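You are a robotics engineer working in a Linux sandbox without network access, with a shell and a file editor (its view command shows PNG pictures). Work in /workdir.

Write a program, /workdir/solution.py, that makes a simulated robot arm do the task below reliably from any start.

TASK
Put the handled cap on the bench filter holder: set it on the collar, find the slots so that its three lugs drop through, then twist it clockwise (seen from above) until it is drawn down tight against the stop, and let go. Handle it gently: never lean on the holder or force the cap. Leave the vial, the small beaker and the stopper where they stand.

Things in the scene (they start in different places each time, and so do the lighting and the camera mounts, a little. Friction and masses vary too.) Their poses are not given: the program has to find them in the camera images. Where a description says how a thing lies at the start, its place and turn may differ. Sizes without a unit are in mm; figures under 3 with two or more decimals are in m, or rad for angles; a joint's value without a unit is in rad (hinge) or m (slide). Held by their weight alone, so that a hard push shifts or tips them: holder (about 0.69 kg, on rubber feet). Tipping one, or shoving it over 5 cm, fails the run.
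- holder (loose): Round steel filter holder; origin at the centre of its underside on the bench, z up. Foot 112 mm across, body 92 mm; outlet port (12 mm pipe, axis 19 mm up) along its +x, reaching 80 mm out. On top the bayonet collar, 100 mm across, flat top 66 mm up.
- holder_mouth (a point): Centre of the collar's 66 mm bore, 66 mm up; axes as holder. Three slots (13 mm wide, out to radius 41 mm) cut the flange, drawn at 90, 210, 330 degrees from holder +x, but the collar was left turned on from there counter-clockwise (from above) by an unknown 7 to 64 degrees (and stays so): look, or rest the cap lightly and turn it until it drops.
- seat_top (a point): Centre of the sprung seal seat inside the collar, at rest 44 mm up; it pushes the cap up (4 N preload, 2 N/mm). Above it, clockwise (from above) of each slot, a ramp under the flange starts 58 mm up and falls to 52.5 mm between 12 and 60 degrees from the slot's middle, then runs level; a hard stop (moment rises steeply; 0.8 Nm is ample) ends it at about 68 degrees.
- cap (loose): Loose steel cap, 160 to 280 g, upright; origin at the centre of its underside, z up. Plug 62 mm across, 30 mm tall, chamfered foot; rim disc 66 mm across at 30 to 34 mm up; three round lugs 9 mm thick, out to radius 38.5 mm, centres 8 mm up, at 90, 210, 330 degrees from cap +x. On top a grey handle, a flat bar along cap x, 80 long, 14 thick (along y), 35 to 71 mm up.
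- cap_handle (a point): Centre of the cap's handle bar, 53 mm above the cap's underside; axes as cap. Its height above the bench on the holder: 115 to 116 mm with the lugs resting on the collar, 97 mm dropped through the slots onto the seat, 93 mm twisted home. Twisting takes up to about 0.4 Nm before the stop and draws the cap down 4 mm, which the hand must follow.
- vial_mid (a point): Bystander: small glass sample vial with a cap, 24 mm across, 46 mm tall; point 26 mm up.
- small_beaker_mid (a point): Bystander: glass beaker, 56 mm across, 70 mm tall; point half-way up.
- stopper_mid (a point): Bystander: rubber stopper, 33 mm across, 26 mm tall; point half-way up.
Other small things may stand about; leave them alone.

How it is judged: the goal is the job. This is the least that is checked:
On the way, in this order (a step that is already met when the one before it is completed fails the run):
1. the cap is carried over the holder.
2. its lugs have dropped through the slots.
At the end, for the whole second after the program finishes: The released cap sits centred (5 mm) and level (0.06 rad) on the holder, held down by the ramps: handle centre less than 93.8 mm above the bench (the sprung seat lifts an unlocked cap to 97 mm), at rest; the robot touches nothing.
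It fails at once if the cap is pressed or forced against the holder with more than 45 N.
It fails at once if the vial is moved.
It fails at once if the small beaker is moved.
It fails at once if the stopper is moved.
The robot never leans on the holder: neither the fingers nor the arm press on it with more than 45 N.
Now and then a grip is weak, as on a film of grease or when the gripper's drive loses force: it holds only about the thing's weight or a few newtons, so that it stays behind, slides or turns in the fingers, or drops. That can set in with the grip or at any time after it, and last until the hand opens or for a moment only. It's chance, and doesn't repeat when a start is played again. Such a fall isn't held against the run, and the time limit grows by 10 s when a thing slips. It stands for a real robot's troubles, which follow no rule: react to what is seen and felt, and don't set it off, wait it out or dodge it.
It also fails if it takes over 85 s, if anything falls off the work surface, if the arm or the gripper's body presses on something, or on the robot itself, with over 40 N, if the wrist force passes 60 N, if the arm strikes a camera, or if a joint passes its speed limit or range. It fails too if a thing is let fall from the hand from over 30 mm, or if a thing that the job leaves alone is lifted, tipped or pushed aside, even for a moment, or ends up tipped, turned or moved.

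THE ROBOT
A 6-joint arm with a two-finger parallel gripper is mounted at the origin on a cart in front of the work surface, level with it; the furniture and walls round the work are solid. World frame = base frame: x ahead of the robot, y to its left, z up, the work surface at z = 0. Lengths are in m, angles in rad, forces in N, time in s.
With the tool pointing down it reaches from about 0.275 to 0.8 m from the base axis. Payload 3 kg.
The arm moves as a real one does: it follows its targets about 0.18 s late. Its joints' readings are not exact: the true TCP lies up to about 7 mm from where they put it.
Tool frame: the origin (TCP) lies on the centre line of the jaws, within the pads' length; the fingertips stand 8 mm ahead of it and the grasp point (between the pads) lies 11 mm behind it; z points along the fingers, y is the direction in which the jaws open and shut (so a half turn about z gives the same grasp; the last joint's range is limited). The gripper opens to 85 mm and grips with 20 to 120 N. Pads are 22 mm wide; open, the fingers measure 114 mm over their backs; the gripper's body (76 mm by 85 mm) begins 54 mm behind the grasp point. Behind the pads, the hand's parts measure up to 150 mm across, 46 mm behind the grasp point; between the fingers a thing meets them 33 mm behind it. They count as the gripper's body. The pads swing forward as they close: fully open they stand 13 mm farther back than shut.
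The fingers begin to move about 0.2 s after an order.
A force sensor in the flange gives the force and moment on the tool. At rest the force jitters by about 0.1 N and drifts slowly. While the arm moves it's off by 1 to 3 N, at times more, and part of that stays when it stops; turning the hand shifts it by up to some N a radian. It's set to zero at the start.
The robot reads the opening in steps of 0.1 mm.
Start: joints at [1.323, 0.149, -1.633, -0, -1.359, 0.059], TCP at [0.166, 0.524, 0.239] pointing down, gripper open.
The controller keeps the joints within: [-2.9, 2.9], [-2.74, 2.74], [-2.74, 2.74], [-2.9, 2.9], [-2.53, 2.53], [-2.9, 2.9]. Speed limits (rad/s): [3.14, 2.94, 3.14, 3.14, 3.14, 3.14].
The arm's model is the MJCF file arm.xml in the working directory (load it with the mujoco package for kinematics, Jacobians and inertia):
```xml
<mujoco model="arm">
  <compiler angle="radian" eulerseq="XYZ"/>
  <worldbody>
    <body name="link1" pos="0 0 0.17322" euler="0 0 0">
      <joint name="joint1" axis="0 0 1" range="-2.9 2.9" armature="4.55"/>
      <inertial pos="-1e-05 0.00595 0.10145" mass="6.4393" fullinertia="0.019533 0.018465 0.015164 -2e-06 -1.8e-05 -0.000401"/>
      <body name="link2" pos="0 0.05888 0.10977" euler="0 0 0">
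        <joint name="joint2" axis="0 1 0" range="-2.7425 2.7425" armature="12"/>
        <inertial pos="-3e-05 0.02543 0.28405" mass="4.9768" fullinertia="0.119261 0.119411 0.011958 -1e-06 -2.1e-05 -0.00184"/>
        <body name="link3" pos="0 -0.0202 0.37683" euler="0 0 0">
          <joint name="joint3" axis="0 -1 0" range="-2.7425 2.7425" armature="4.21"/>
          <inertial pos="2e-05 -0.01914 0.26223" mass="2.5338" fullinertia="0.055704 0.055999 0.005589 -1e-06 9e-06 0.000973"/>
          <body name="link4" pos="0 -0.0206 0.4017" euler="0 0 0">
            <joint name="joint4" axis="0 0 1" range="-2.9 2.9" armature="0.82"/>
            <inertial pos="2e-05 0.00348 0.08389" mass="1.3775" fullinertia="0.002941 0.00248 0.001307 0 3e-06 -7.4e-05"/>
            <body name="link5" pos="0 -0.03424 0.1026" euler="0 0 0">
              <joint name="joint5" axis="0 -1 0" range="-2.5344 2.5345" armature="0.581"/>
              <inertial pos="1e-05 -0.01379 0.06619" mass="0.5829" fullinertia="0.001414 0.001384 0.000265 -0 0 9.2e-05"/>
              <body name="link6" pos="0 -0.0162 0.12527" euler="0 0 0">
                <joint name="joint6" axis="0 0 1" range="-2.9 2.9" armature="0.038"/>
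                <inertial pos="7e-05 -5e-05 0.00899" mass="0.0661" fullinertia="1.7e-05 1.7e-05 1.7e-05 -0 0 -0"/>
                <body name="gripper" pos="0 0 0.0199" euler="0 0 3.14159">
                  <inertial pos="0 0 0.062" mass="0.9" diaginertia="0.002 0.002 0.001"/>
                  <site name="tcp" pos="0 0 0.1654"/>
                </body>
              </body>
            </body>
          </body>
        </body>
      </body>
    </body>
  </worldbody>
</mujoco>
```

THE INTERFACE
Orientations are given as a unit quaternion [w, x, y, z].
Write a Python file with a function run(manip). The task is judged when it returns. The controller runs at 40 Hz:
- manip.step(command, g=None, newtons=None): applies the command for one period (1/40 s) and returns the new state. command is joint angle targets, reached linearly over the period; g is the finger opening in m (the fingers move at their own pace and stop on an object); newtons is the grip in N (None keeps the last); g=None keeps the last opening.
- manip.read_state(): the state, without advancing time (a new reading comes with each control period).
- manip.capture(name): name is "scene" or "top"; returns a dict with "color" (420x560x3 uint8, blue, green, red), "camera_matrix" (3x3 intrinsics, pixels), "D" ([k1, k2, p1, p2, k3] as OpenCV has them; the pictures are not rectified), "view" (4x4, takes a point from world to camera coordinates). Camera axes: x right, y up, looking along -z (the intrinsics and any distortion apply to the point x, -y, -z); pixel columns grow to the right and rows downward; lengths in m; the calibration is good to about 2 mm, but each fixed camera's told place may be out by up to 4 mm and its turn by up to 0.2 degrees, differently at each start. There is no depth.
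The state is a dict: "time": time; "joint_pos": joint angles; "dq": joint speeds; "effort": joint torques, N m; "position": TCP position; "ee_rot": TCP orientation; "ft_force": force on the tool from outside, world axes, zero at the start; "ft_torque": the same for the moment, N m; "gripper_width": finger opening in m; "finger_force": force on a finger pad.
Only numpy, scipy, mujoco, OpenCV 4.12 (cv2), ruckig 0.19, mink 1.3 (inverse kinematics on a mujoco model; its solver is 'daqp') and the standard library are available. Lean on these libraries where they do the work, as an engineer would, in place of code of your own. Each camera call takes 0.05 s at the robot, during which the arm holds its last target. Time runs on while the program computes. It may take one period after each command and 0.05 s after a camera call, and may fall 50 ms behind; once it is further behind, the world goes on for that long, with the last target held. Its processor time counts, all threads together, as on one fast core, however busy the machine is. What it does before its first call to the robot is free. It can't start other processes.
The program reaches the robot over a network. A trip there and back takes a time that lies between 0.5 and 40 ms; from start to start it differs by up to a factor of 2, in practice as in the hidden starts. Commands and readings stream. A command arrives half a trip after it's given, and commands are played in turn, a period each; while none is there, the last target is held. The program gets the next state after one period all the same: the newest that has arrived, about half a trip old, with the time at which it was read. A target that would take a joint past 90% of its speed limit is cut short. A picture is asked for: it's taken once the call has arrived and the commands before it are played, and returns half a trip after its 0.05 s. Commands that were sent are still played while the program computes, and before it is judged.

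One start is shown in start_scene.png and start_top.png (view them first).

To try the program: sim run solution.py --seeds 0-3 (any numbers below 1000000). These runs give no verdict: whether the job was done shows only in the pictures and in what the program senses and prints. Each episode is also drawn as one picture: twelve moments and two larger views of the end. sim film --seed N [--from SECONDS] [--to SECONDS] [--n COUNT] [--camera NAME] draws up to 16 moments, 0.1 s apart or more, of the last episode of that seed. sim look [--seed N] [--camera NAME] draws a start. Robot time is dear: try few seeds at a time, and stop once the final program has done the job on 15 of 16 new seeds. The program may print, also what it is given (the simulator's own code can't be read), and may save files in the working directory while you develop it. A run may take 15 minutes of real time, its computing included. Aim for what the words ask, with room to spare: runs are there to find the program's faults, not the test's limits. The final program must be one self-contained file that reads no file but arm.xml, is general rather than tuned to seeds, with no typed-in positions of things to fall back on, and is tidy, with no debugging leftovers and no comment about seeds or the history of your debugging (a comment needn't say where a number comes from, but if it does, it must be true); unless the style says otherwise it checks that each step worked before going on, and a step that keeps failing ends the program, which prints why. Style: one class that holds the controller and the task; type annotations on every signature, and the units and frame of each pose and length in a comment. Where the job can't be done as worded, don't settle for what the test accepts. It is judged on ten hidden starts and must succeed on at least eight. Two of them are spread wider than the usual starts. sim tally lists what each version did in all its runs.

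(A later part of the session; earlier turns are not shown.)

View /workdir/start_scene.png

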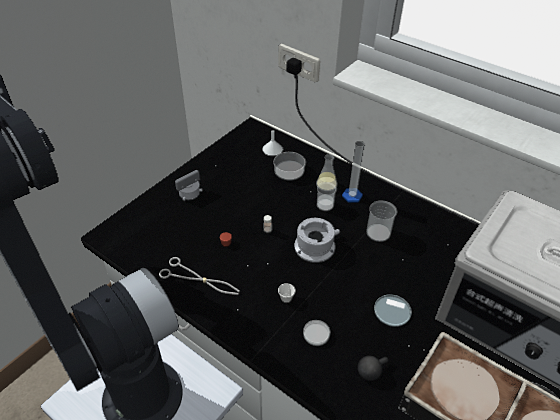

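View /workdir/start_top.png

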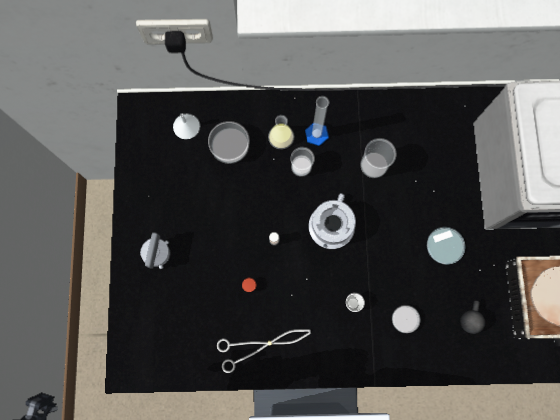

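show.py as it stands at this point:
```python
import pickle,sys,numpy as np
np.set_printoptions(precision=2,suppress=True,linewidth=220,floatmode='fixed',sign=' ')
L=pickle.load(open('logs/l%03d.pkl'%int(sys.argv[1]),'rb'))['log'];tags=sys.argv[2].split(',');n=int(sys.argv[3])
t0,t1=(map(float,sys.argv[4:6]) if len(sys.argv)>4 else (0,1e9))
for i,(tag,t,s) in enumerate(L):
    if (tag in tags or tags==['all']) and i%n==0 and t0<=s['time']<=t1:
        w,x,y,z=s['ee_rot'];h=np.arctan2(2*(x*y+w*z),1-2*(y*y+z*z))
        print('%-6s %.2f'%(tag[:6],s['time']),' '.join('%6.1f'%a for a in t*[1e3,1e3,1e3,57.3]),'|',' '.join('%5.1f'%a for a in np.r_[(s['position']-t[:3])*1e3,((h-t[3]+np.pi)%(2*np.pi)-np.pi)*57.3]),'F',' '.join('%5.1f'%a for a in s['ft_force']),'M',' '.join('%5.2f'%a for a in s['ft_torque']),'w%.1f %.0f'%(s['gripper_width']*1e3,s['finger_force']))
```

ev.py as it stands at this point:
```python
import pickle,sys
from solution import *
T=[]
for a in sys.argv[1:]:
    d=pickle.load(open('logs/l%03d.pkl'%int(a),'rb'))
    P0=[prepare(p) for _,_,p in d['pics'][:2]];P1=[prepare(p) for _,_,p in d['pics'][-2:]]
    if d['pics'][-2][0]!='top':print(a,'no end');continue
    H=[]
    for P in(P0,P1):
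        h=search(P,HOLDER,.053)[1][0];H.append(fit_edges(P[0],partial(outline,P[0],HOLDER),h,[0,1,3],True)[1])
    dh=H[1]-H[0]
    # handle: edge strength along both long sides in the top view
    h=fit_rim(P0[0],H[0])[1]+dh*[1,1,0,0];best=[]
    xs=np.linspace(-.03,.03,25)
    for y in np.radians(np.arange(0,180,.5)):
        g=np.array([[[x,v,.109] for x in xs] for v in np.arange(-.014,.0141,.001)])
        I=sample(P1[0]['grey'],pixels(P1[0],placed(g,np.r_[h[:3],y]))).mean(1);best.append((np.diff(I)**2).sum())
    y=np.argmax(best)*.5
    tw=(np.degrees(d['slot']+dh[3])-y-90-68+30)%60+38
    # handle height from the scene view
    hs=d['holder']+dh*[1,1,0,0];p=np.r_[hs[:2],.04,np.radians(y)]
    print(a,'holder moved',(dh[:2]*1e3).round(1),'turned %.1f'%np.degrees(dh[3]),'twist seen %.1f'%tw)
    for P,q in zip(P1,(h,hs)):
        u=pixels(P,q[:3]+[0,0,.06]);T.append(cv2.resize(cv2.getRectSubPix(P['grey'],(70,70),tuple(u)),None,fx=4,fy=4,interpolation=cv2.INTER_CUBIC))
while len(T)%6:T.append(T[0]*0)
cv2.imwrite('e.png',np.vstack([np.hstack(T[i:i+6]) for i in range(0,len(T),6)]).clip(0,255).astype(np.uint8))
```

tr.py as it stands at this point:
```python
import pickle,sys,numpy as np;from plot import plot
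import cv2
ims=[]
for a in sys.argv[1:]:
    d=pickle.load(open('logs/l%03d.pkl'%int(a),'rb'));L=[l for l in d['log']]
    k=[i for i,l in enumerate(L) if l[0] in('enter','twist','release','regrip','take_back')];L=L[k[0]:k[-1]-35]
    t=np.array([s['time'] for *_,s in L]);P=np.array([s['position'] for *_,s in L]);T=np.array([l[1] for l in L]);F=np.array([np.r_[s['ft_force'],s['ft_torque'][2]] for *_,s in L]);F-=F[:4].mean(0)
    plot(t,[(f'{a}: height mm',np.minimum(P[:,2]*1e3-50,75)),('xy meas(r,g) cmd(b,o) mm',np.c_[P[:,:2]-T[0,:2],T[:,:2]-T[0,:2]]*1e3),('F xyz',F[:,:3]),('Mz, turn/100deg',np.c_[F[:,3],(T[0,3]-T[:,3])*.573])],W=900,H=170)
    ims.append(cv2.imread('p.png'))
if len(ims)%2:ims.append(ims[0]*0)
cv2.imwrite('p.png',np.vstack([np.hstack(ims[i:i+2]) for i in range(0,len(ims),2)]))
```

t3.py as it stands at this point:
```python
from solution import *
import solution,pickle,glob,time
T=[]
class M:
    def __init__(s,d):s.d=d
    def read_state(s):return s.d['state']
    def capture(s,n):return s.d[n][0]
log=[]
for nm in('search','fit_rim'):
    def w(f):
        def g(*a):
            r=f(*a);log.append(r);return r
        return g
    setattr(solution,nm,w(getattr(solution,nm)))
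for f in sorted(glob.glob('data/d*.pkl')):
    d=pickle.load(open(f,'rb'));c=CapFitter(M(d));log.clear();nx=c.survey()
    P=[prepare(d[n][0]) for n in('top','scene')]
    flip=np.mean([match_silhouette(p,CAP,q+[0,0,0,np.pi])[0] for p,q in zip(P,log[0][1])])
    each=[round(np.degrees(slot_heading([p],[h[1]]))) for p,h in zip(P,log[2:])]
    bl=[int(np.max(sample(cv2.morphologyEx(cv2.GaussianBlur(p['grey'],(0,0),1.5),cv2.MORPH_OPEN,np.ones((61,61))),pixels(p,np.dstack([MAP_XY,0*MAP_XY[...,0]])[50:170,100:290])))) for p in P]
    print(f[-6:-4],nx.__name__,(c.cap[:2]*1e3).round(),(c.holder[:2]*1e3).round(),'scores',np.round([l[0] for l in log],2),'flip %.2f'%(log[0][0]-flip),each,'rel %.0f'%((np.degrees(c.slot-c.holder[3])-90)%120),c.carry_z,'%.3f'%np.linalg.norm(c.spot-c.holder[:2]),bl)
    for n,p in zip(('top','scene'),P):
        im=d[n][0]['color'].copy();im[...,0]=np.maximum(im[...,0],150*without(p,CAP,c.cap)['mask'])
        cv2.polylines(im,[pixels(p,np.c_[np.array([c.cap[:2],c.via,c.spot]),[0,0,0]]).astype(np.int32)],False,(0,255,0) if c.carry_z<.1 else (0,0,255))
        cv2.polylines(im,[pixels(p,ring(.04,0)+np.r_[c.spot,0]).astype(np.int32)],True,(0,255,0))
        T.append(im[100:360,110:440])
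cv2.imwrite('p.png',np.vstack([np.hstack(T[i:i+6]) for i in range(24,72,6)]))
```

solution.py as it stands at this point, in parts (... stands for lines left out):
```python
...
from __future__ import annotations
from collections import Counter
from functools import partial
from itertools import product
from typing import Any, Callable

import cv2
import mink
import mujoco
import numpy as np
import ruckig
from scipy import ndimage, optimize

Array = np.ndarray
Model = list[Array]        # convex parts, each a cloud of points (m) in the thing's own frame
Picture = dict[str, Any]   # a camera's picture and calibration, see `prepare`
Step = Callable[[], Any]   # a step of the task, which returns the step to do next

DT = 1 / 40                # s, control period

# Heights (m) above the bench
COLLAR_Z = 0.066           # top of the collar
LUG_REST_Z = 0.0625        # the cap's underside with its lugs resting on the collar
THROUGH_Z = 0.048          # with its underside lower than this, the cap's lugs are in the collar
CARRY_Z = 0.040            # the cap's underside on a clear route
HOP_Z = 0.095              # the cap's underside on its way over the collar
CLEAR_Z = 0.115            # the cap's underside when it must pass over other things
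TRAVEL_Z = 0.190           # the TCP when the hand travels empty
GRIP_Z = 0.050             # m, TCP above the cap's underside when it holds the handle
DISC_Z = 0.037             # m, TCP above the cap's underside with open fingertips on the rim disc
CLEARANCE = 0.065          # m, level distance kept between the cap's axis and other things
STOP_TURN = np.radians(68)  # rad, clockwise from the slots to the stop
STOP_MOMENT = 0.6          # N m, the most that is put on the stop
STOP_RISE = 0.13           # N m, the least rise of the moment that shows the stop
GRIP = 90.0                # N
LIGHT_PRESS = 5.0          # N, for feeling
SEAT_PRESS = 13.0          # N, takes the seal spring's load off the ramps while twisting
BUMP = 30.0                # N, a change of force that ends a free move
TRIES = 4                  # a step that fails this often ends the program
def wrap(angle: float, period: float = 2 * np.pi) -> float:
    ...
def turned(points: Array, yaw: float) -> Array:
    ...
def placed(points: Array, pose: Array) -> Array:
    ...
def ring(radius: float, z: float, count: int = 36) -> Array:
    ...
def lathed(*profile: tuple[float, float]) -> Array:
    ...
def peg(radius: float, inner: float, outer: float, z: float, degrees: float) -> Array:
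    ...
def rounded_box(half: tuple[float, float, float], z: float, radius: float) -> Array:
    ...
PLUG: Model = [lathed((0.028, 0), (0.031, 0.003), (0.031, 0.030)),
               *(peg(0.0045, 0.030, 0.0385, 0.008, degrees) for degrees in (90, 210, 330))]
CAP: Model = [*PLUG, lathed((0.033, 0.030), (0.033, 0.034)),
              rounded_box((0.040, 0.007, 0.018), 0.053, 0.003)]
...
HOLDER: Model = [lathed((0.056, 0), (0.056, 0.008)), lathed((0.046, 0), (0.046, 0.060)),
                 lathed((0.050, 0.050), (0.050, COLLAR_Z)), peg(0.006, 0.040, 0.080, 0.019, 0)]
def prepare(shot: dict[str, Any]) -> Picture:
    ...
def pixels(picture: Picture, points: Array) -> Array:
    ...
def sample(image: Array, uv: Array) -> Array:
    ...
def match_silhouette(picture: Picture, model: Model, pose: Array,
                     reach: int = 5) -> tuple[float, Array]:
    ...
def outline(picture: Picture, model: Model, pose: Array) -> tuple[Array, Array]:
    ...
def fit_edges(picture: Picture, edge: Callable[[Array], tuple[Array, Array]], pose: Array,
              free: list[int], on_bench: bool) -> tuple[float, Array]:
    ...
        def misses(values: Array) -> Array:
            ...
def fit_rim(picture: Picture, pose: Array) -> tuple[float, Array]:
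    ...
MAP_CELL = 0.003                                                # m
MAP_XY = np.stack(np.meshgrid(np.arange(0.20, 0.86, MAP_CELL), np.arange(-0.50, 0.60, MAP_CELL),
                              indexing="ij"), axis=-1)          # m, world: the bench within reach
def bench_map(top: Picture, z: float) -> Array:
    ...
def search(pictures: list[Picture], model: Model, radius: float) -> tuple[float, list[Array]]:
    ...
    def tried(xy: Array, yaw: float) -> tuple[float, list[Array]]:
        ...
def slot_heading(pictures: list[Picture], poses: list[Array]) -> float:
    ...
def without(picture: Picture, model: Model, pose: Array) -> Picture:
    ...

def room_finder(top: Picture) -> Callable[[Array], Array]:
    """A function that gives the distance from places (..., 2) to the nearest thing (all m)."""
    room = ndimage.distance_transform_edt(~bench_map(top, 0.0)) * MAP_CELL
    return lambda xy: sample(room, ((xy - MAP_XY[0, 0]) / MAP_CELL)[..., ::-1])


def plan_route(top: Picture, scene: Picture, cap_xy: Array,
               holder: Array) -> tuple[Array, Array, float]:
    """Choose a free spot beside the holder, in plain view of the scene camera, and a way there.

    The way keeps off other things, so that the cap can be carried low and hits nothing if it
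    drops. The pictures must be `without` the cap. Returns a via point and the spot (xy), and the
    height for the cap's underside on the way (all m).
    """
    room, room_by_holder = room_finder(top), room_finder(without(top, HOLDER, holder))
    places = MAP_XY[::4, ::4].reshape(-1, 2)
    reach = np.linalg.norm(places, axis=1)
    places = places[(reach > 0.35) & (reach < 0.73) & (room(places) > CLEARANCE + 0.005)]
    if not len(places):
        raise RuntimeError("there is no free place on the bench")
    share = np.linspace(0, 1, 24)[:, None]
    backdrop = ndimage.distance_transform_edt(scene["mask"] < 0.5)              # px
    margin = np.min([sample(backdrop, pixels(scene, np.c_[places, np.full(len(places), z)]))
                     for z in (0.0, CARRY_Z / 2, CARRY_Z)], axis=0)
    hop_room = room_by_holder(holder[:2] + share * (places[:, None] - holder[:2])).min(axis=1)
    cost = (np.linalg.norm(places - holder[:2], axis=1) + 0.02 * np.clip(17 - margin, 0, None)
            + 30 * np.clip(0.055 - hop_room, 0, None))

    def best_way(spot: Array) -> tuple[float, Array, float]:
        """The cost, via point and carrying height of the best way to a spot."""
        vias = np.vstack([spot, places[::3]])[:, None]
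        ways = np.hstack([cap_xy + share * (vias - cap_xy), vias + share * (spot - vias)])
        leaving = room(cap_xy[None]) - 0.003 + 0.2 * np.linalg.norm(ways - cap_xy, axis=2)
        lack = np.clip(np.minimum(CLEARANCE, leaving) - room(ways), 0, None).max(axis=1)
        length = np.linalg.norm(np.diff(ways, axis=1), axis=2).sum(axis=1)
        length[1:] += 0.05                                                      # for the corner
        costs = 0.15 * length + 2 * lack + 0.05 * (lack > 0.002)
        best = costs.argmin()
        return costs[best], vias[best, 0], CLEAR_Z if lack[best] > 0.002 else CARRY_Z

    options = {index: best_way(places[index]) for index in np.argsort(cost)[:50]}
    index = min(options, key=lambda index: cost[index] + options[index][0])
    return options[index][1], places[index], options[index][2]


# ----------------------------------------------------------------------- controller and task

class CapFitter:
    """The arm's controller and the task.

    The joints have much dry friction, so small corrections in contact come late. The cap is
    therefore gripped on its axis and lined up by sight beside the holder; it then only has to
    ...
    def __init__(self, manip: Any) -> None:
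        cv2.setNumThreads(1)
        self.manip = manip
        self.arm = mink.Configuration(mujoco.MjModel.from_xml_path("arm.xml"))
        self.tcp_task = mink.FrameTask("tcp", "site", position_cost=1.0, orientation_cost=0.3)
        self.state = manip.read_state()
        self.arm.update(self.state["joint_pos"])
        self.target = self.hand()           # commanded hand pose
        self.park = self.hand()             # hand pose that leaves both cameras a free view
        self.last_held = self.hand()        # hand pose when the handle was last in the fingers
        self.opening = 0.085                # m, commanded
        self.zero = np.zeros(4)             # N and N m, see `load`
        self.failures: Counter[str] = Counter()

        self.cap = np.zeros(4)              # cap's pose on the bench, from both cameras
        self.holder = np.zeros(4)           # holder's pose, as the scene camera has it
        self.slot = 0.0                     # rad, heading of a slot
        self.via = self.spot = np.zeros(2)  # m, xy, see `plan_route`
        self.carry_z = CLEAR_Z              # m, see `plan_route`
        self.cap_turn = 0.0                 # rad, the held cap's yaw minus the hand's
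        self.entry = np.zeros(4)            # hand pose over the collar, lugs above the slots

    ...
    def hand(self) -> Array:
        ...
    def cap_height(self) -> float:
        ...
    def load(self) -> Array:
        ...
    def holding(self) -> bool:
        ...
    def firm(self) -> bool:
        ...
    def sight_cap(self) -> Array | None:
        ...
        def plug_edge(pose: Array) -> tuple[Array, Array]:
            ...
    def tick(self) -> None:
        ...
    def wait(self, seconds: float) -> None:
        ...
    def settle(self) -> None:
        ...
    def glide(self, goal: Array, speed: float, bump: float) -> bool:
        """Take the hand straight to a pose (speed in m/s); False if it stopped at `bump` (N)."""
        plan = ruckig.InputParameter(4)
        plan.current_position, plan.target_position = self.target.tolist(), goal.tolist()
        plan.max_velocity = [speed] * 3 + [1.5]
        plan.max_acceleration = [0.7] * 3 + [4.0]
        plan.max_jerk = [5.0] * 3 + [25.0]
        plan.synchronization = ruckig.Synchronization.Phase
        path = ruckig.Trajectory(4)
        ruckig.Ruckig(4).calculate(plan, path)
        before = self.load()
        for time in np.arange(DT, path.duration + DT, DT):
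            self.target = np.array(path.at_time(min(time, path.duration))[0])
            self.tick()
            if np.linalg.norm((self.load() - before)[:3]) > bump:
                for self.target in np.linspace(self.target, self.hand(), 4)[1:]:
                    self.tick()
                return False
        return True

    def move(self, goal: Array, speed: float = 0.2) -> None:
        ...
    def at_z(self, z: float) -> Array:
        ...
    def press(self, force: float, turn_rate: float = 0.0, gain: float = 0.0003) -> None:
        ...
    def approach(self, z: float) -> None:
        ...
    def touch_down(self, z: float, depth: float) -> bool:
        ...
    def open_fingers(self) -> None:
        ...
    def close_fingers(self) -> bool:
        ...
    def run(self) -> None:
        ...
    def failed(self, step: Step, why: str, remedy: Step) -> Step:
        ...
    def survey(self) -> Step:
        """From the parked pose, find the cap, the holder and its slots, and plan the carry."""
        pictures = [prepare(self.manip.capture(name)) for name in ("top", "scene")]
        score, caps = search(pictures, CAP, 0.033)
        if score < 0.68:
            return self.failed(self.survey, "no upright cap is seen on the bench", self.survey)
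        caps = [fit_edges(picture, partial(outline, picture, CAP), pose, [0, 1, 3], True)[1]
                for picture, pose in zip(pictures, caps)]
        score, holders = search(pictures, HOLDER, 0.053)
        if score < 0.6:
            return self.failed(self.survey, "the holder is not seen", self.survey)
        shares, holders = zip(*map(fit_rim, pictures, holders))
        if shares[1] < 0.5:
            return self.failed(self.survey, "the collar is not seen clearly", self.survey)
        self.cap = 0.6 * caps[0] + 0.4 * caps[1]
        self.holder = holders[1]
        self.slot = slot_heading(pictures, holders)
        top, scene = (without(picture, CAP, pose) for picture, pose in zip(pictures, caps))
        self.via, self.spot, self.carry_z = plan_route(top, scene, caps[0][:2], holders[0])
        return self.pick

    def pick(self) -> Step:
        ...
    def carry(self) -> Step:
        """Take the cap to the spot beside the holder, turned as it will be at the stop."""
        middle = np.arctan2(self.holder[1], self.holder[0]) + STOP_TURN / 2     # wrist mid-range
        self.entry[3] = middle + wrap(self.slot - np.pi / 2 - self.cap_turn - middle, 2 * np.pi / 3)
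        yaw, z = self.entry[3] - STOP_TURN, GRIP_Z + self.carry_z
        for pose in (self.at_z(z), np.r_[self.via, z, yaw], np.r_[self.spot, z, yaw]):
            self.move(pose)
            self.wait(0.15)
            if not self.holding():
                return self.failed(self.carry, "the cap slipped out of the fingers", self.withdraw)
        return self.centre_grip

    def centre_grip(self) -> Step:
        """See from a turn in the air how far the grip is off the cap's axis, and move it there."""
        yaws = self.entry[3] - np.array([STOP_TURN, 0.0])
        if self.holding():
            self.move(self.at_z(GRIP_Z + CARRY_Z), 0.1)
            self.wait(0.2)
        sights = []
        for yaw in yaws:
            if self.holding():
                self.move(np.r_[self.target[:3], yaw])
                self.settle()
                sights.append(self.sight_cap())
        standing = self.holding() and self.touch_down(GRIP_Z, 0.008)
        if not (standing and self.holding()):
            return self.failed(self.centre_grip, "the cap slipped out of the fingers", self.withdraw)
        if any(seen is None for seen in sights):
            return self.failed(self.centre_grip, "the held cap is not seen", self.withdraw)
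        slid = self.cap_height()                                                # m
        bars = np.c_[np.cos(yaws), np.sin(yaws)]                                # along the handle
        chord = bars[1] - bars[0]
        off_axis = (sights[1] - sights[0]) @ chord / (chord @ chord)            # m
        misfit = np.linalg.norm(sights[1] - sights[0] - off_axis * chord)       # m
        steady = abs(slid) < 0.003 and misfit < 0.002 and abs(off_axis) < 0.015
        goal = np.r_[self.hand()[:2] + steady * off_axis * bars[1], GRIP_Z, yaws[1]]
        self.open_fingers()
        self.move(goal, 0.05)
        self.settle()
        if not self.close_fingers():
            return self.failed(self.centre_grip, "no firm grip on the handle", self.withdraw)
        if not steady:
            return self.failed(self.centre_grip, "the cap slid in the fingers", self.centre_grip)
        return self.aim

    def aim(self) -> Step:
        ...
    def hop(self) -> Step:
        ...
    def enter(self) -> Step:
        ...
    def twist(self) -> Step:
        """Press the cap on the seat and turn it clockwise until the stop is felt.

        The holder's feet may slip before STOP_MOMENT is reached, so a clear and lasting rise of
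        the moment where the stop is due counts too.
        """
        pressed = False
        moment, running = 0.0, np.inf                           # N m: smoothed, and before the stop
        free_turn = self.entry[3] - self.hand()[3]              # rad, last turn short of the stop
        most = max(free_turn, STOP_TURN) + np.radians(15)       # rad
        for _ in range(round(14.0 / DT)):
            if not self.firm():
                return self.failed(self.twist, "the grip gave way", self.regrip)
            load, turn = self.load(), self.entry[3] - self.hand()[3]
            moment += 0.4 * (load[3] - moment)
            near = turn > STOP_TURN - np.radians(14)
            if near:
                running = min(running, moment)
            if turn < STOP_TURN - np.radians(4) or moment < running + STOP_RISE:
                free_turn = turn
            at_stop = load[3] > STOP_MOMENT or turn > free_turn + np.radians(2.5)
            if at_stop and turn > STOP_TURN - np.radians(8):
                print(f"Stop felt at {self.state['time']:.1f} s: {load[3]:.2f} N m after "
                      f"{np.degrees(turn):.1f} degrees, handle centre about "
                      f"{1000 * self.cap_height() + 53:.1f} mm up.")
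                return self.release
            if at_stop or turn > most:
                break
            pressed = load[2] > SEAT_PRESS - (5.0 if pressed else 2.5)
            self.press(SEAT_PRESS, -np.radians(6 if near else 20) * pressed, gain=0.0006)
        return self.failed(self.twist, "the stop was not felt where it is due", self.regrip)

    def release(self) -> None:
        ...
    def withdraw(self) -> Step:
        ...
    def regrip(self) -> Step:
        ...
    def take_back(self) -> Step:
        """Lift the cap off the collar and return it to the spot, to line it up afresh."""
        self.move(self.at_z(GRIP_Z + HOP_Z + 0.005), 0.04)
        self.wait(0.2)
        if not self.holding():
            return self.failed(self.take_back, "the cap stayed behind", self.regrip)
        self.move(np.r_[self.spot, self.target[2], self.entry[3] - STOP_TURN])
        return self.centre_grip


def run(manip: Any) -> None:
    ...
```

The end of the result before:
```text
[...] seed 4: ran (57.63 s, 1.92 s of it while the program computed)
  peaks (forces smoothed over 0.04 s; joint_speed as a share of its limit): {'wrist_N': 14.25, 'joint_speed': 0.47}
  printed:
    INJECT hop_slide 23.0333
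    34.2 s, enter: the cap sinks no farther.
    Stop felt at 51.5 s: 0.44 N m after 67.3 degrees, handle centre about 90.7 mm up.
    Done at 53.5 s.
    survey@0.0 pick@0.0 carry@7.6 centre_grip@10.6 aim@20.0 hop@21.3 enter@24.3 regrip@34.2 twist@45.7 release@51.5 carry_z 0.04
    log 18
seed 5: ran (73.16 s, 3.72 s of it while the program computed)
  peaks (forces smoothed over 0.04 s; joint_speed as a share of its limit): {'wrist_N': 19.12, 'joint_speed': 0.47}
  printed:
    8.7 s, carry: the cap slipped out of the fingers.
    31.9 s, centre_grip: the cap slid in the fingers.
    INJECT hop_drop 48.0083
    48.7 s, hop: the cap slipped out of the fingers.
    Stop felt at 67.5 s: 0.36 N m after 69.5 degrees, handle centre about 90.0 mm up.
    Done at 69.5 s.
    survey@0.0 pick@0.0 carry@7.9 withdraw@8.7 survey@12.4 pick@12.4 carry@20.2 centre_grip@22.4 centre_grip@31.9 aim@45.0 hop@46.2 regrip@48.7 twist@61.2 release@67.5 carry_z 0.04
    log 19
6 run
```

```bash
cd /workdir; python show.py 16 all 1 44.6 45.4; python ev.py 15 16 17 18 19; python tr.py 16 17 18 19; sim film --seed 0 --from 11.4 --to 12.9 --n 12; python - <<'E'
import pickle,cv2,numpy as np
d=pickle.load(open('/workdir/logs/l014.pkl','rb'))
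cv2.imwrite('/workdir/q.png',np.hstack([cv2.resize(p['color'][120:300,200:420],None,fx=4,fy=4,interpolation=cv2.INTER_CUBIC) for _,_,p in d['pics'][-2:]]))
E
```

View /workdir/q.png

View /workdir/p.png

```text
regrip 44.60  557.3  210.3   90.6  -28.6 |  -0.1   0.0  -0.0  -0.0 F  -0.2  -2.3   0.1 M -0.02  0.01 -0.01 w27.6 0
regrip 44.62  557.3  210.3   90.6  -28.6 |  -0.1   0.0  -0.0  -0.0 F  -0.0  -1.7   0.1 M -0.03 -0.01 -0.01 w26.2 0
regrip 44.65  557.3  210.3   90.6  -28.6 |  -0.1   0.0  -0.0  -0.0 F  -0.1  -1.9   0.2 M -0.04 -0.01 -0.02 w24.6 0
regrip 44.67  557.3  210.3   90.6  -28.6 |  -0.1   0.0  -0.0  -0.0 F  -0.1  -1.9  -0.0 M -0.02 -0.00 -0.00 w23.2 0
regrip 44.70  557.3  210.3   90.6  -28.6 |  -0.1   0.0  -0.0  -0.0 F  -0.3  -2.1  -0.1 M -0.02 -0.00 -0.02 w21.6 0
regrip 44.73  557.3  210.3   90.6  -28.6 |  -0.1   0.0  -0.0  -0.0 F  -0.1  -2.1   0.0 M -0.02  0.01 -0.02 w20.2 0
regrip 44.75  557.3  210.3   90.6  -28.6 |  -0.1   0.0  -0.0  -0.0 F   0.0  -2.1   0.0 M -0.01  0.00 -0.02 w18.6 0
regrip 44.77  557.3  210.3   90.6  -28.6 |  -0.0   0.1   0.0  -0.0 F   1.9   1.9   0.6 M  0.64 -0.32 -0.05 w17.2 2
regrip 44.80  557.3  210.3   90.6  -28.6 |   0.2   0.2   0.1  -0.0 F   1.9   1.8   3.4 M  0.65 -0.27 -0.16 w15.7 9
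regrip 44.83  557.3  210.3   90.6  -28.6 |   0.4   0.2   0.1  -0.0 F  -0.3  -2.5   6.4 M -0.03  0.09 -0.13 w14.3 9
regrip 44.85  557.3  210.3   90.6  -28.6 |   0.4   0.2   0.1  -0.0 F  -1.1  -3.0   6.9 M -0.27  0.14  0.01 w13.2 44
regrip 44.88  557.3  210.3   90.6  -28.6 |   0.4   0.2   0.1  -0.0 F  -0.7  -2.6   7.2 M -0.19  0.15  0.01 w12.6 84
regrip 44.90  557.3  210.3   90.6  -28.6 |   0.4   0.2   0.1  -0.0 F  -0.8  -2.5   7.3 M -0.26  0.14 -0.00 w12.4 88
regrip 44.92  557.3  210.3   90.6  -28.6 |   0.4   0.2   0.1  -0.0 F  -0.7  -2.7   7.2 M -0.22  0.15 -0.00 w12.4 88
regrip 44.95  557.3  210.3   90.6  -28.6 |   0.4   0.2   0.1  -0.0 F  -0.9  -2.8   7.4 M -0.22  0.14  0.01 w12.4 88
regrip 44.98  557.3  210.3   90.6  -28.6 |   0.4   0.2   0.1  -0.0 F  -0.9  -2.7   7.3 M -0.23  0.15  0.00 w12.4 88
regrip 45.00  557.3  210.3   90.6  -28.6 |   0.4   0.2   0.1  -0.0 F  -0.9  -2.6   7.3 M -0.23  0.14  0.01 w12.4 88
regrip 45.02  557.3  210.3   90.6  -28.6 |   0.4   0.2   0.1  -0.0 F  -1.0  -2.7   7.5 M -0.22  0.16  0.03 w12.4 88
twist  45.05  557.3  210.3   90.5  -28.6 |   0.4   0.2   0.2  -0.0 F  -0.9  -2.6   6.6 M -0.24  0.16  0.01 w13.1 54
twist  45.08  557.3  210.3   90.4  -28.6 |   0.4   0.2   0.2  -0.0 F  -0.6  -2.4   5.2 M -0.20  0.10  0.02 w13.2 45
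regrip 45.10  557.3  210.3   90.4  -28.6 |   0.4   0.2   0.2  -0.0 F  -0.6  -2.5   4.7 M -0.20  0.09  0.02 w13.2 42
regrip 45.12  557.3  210.3   90.4  -28.6 |   0.4   0.2   0.2  -0.0 F  -0.4  -2.3   4.6 M -0.18  0.09  0.00 w13.2 41
regrip 45.15  557.3  210.3   90.4  -28.6 |   0.4   0.2   0.2  -0.0 F  -0.5  -2.3   4.4 M -0.17  0.10  0.02 w13.4 40
regrip 45.17  557.3  210.3   90.4  -28.6 |   0.4   0.2   0.3  -0.0 F  -0.5  -2.5   4.6 M -0.18  0.09  0.01 w13.4 40
regrip 45.20  557.3  210.3   90.4  -28.6 |   0.4   0.2   0.2  -0.0 F  -0.5  -2.4   4.6 M -0.18  0.08  0.01 w13.4 40
regrip 45.23  557.3  210.3   90.4  -28.6 |   0.4   0.2   0.2  -0.0 F  -0.7  -2.3   4.4 M -0.19  0.09  0.01 w13.4 40
regrip 45.25  557.3  210.3   90.4  -28.6 |   0.4   0.2   0.2  -0.0 F  -0.5  -2.4   4.5 M -0.19  0.10  0.00 w13.4 40
regrip 45.27  557.3  210.3   90.4  -28.6 |   0.4   0.2   0.2  -0.0 F  -0.3  -2.3   4.4 M -0.18  0.09  0.00 w13.4 40
regrip 45.30  557.3  210.3   90.4  -28.6 |   0.4   0.2   0.2  -0.0 F   0.1  -2.0   1.7 M -0.10  0.02 -0.01 w13.9 14
regrip 45.33  557.3  210.3   90.4  -28.6 |   0.4   0.2   0.1  -0.0 F  -0.6  -2.2  -0.4 M -0.03  0.03 -0.02 w16.9 0
regrip 45.35  557.3  210.3   90.4  -28.6 |   0.4   0.2   0.2  -0.0 F  -0.2  -2.1   0.4 M -0.03 -0.00 -0.03 w20.4 0
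regrip 45.38  557.3  210.3   90.4  -28.6 |   0.4   0.2   0.2  -0.0 F  -0.3  -1.9  -0.4 M -0.03  0.01 -0.02 w24.1 0
regrip 45.40  557.3  210.3   90.4  -28.6 |   0.4   0.2   0.2  -0.0 F  -0.2  -2.0   0.4 M -0.02 -0.00 -0.01 w27.9 0
15 holder moved [ 0. -0.] turned -0.1 twist seen 69.4
16 holder moved [ 0.2 -0.2] turned -0.4 twist seen 67.1
17 holder moved [ 0.1 -0. ] turned -0.2 twist seen 68.3
18 holder moved [ 0.3 -0.2] turned -1.5 twist seen 65.0
19 holder moved [-0.1 -0.5] turned -1.0 twist seen 67.5
picture: /workdir/pics/part_0_0.png
```

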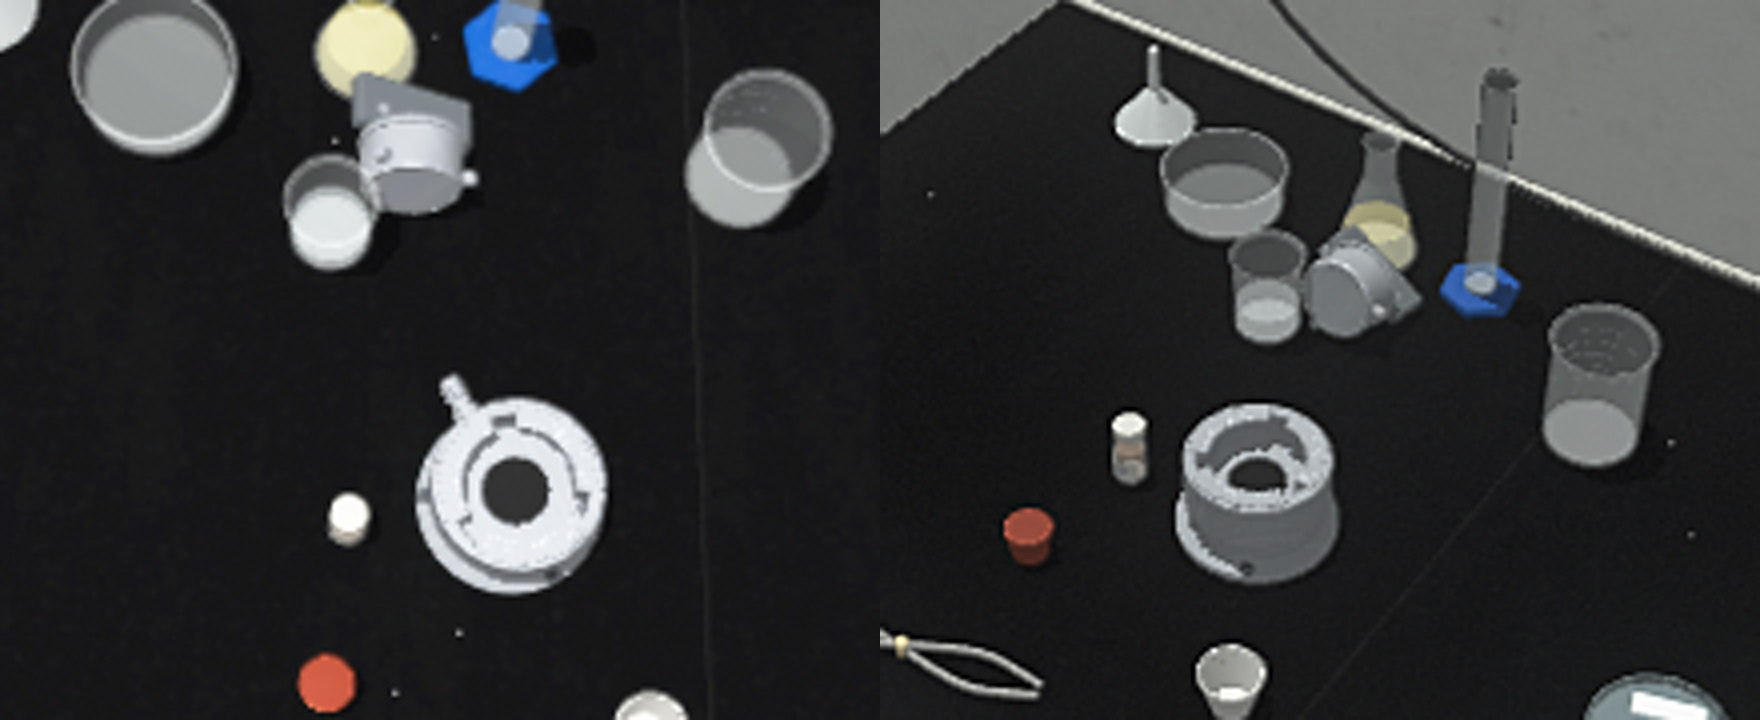

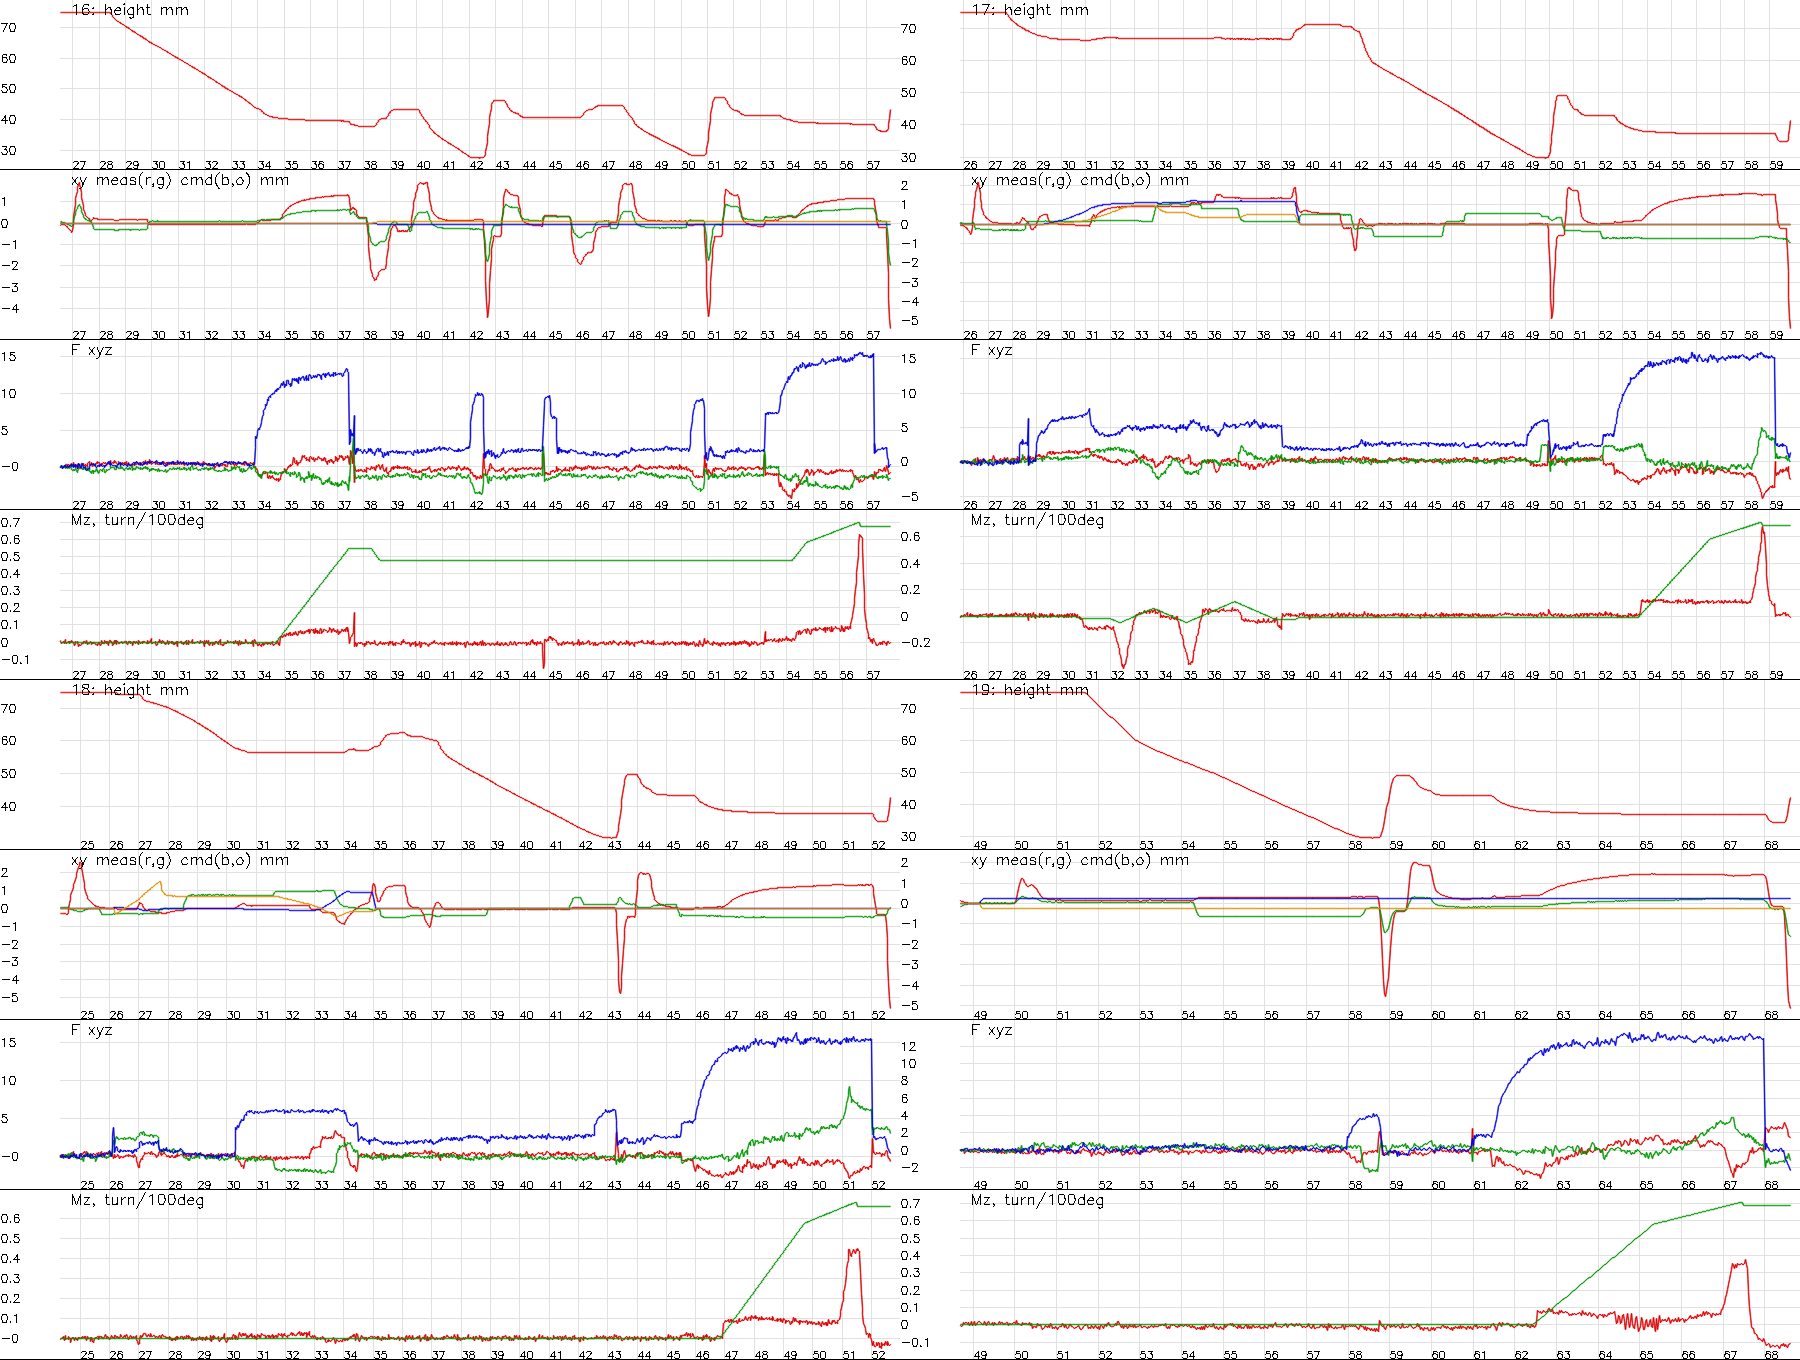

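```bash
cd /workdir; python - <<'E'
s=open('solution.py').read()
def rep(a,b):
    global s
    assert s.count(a)==1,a
    s=s.replace(a,b)
def between(a,b,new):
    global s
    s=s[:s.index(a)]+new+s[s.index(b):]
rep("from scipy import ndimage, optimize\n","from scipy import ndimage, optimize\nfrom scipy.sparse import coo_matrix, csgraph\nfrom scipy.spatial import KDTree\n")
between("def plan_route(","# ----------------------------------------------------------------------- controller",'''def plan_route(top: Picture, scene: Picture, cap_xy: Array, holder: Array) -> tuple[Array, float]:
    """Choose a free spot beside the holder, in plain view of the scene camera, and a way there.

    The way keeps off other things if it can, so that the cap is carried low and stays upright if
    it drops. The pictures must be `without` the cap. Returns the way's corners (xy, from the cap
    to the spot) and the height for the cap's underside on it (all m).
    """
    room, room_by_holder = room_finder(top), room_finder(without(top, HOLDER, holder))
    share = np.linspace(0, 1, 40)[:, None]

    def lack(xy: Array) -> Array:
        """Clearance (m) missing at these places; near its start the cap only has to move away."""
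        leaving = room(cap_xy[None]) - 0.004 + 0.2 * np.linalg.norm(xy - cap_xy, axis=-1)
        return np.clip(np.minimum(CLEARANCE, leaving) - room(xy), 0, None)

    grid = MAP_XY[::2, ::2].reshape(-1, 2)
    places = np.vstack([cap_xy, grid[np.abs(np.linalg.norm(grid, axis=1) - 0.54) < 0.23]])
    here, there = KDTree(places).query_pairs(3 * MAP_CELL, output_type="ndarray").T
    squeeze = np.maximum(*lack(places)[[here, there]])
    toll = (np.linalg.norm(places[here] - places[there], axis=1)
            * (1 + 30 * (squeeze > 0) + 2000 * squeeze))
    graph = coo_matrix((toll, (here, there)), shape=(len(places),) * 2)
    way_cost, previous = csgraph.dijkstra(graph, False, 0, return_predecessors=True)

    free = np.flatnonzero((room(places) > CLEARANCE + 0.005) & np.isfinite(way_cost)
                          & (np.abs(np.linalg.norm(places, axis=1) - 0.54) < 0.19))
    if not len(free):
        raise RuntimeError("there is no free place on the bench")
    spots = places[free]
    backdrop = ndimage.distance_transform_edt(scene["mask"] < 0.5)              # px
    margin = np.min([sample(backdrop, pixels(scene, np.c_[spots, np.full(len(spots), z)]))
                     for z in (0.0, CARRY_Z / 2, CARRY_Z)], axis=0)
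    hop_room = room_by_holder(holder[:2] + share * (spots[:, None] - holder[:2])).min(axis=1)
    cost = (np.linalg.norm(spots - holder[:2], axis=1) + 0.1 * np.minimum(way_cost[free], 1.5)
            + 0.001 * way_cost[free] + 0.03 * np.clip(17 - margin, 0, None)
            + 30 * np.clip(0.055 - hop_room, 0, None))

    cells = [free[cost.argmin()]]
    while cells[-1] != 0:
        cells.append(previous[cells[-1]])
    way = places[cells[::-1]]
    worst = lack(way).max()
    corners = [0]
    while corners[-1] < len(way) - 1:                           # cut the corners that can be cut
        start, ahead = way[corners[-1]], way[corners[-1] + 1:, None]
        clear = lack(start + share * (ahead - start)).max(axis=1) < worst + 0.002
        corners.append(corners[-1] + 1 + max(np.flatnonzero(clear), default=0))
    return way[corners], CARRY_Z if worst < 0.002 else CLEAR_Z


''')
rep('''        self.via = self.spot = np.zeros(2)  # m, xy, see `plan_route`
''','''        self.way = np.zeros((1, 2))         # m, xy, see `plan_route`; it ends at the spot
''')
rep("self.via, self.spot, self.carry_z = plan","self.way, self.carry_z = plan")
rep("np.r_[self.spot, self.target[2]","np.r_[self.way[-1], self.target[2]")
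rep('''        yaw, z = self.entry[3] - STOP_TURN, GRIP_Z + self.carry_z
        for pose in (self.at_z(z), np.r_[self.via, z, yaw], np.r_[self.spot, z, yaw]):
''','''        z = GRIP_Z + self.carry_z
        gone = np.cumsum(np.linalg.norm(np.diff(self.way, axis=0), axis=1))     # m
        yaws = np.interp(gone, [0, gone.max(initial=0.1)],
                         [self.target[3], self.entry[3] - STOP_TURN])
        for pose in [self.at_z(z), *(np.r_[xy, z, yaw] for xy, yaw in zip(self.way[1:], yaws))]:
''')
rep('"""Take the cap to the spot beside the holder, turned as it will be at the stop."""','"""Take the cap to the spot beside the holder, turning it on the way as for the stop."""')
rep("abs(off_axis) < 0.015","abs(off_axis) < 0.030")
rep('''        before = self.load()
''','''        before = self.load()[:3]
''')
rep('''            if np.linalg.norm((self.load() - before)[:3]) > bump:
                for self.target in np.linspace(self.target, self.hand(), 4)[1:]:
                    self.tick()
''','''            force = self.load()[:3]
            if np.linalg.norm(force - before) > bump and force @ force > before @ before:
                for pose in np.linspace(self.target, self.hand(), 4)[1:]:
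                    self.target = pose
                    self.tick()
''')
rep('''degrees, handle centre about "
                      f"{1000 * self.cap_height() + 53:.1f} mm up.")''','''degrees; by the hand's height, the handle's centre "
                      f"is {1000 * self.cap_height() + 53:.1f} mm up.")''')
open('solution.py','w').write(s)
E
sed -i 's/np.c_\[np.array(\[c.cap\[:2\],c.via,c.spot\]),\[0,0,0\]\]/np.c_[c.way,0*c.way[:,0]]/; s/c\.spot/c.way[-1]/g; s/c.carry_z,/c.carry_z,len(c.way),/' t3.py
sed -i "s/^cv2.imwrite.*/cv2.imwrite('p.png',np.vstack([np.hstack(T[i:i+12:2]) for i in range(0,72,12)]))/" t3.py; python t3.py | awk '{print $1,$(NF-4),$(NF-3),$(NF-2)}' | paste - - - - - -
```

View /workdir/p.png

```text
00 0.115 5 0.127	01 0.04 2 0.151	02 0.115 4 0.131	03 0.04 2 0.133	04 0.04 2 0.130	05 0.04 2 0.126
06 0.04 2 0.123	07 0.04 2 0.130	08 0.04 2 0.125	09 0.04 4 0.142	10 0.115 3 0.129	11 0.04 2 0.129
12 0.04 2 0.129	13 0.04 2 0.167	14 0.04 2 0.126	15 0.04 2 0.131	16 0.04 2 0.132	17 0.04 5 0.119
18 0.04 2 0.126	19 0.04 2 0.130	20 0.04 2 0.130	21 0.04 6 0.132	22 0.04 4 0.124	23 0.04 3 0.160
24 0.04 2 0.143	25 0.04 2 0.120	26 0.04 4 0.122	27 0.04 7 0.137	28 0.04 2 0.122	29 0.04 2 0.131
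30 0.04 2 0.156	31 0.04 3 0.140	32 0.04 2 0.137	33 0.115 4 0.130	34 0.04 3 0.172	35 0.04 2 0.156
```

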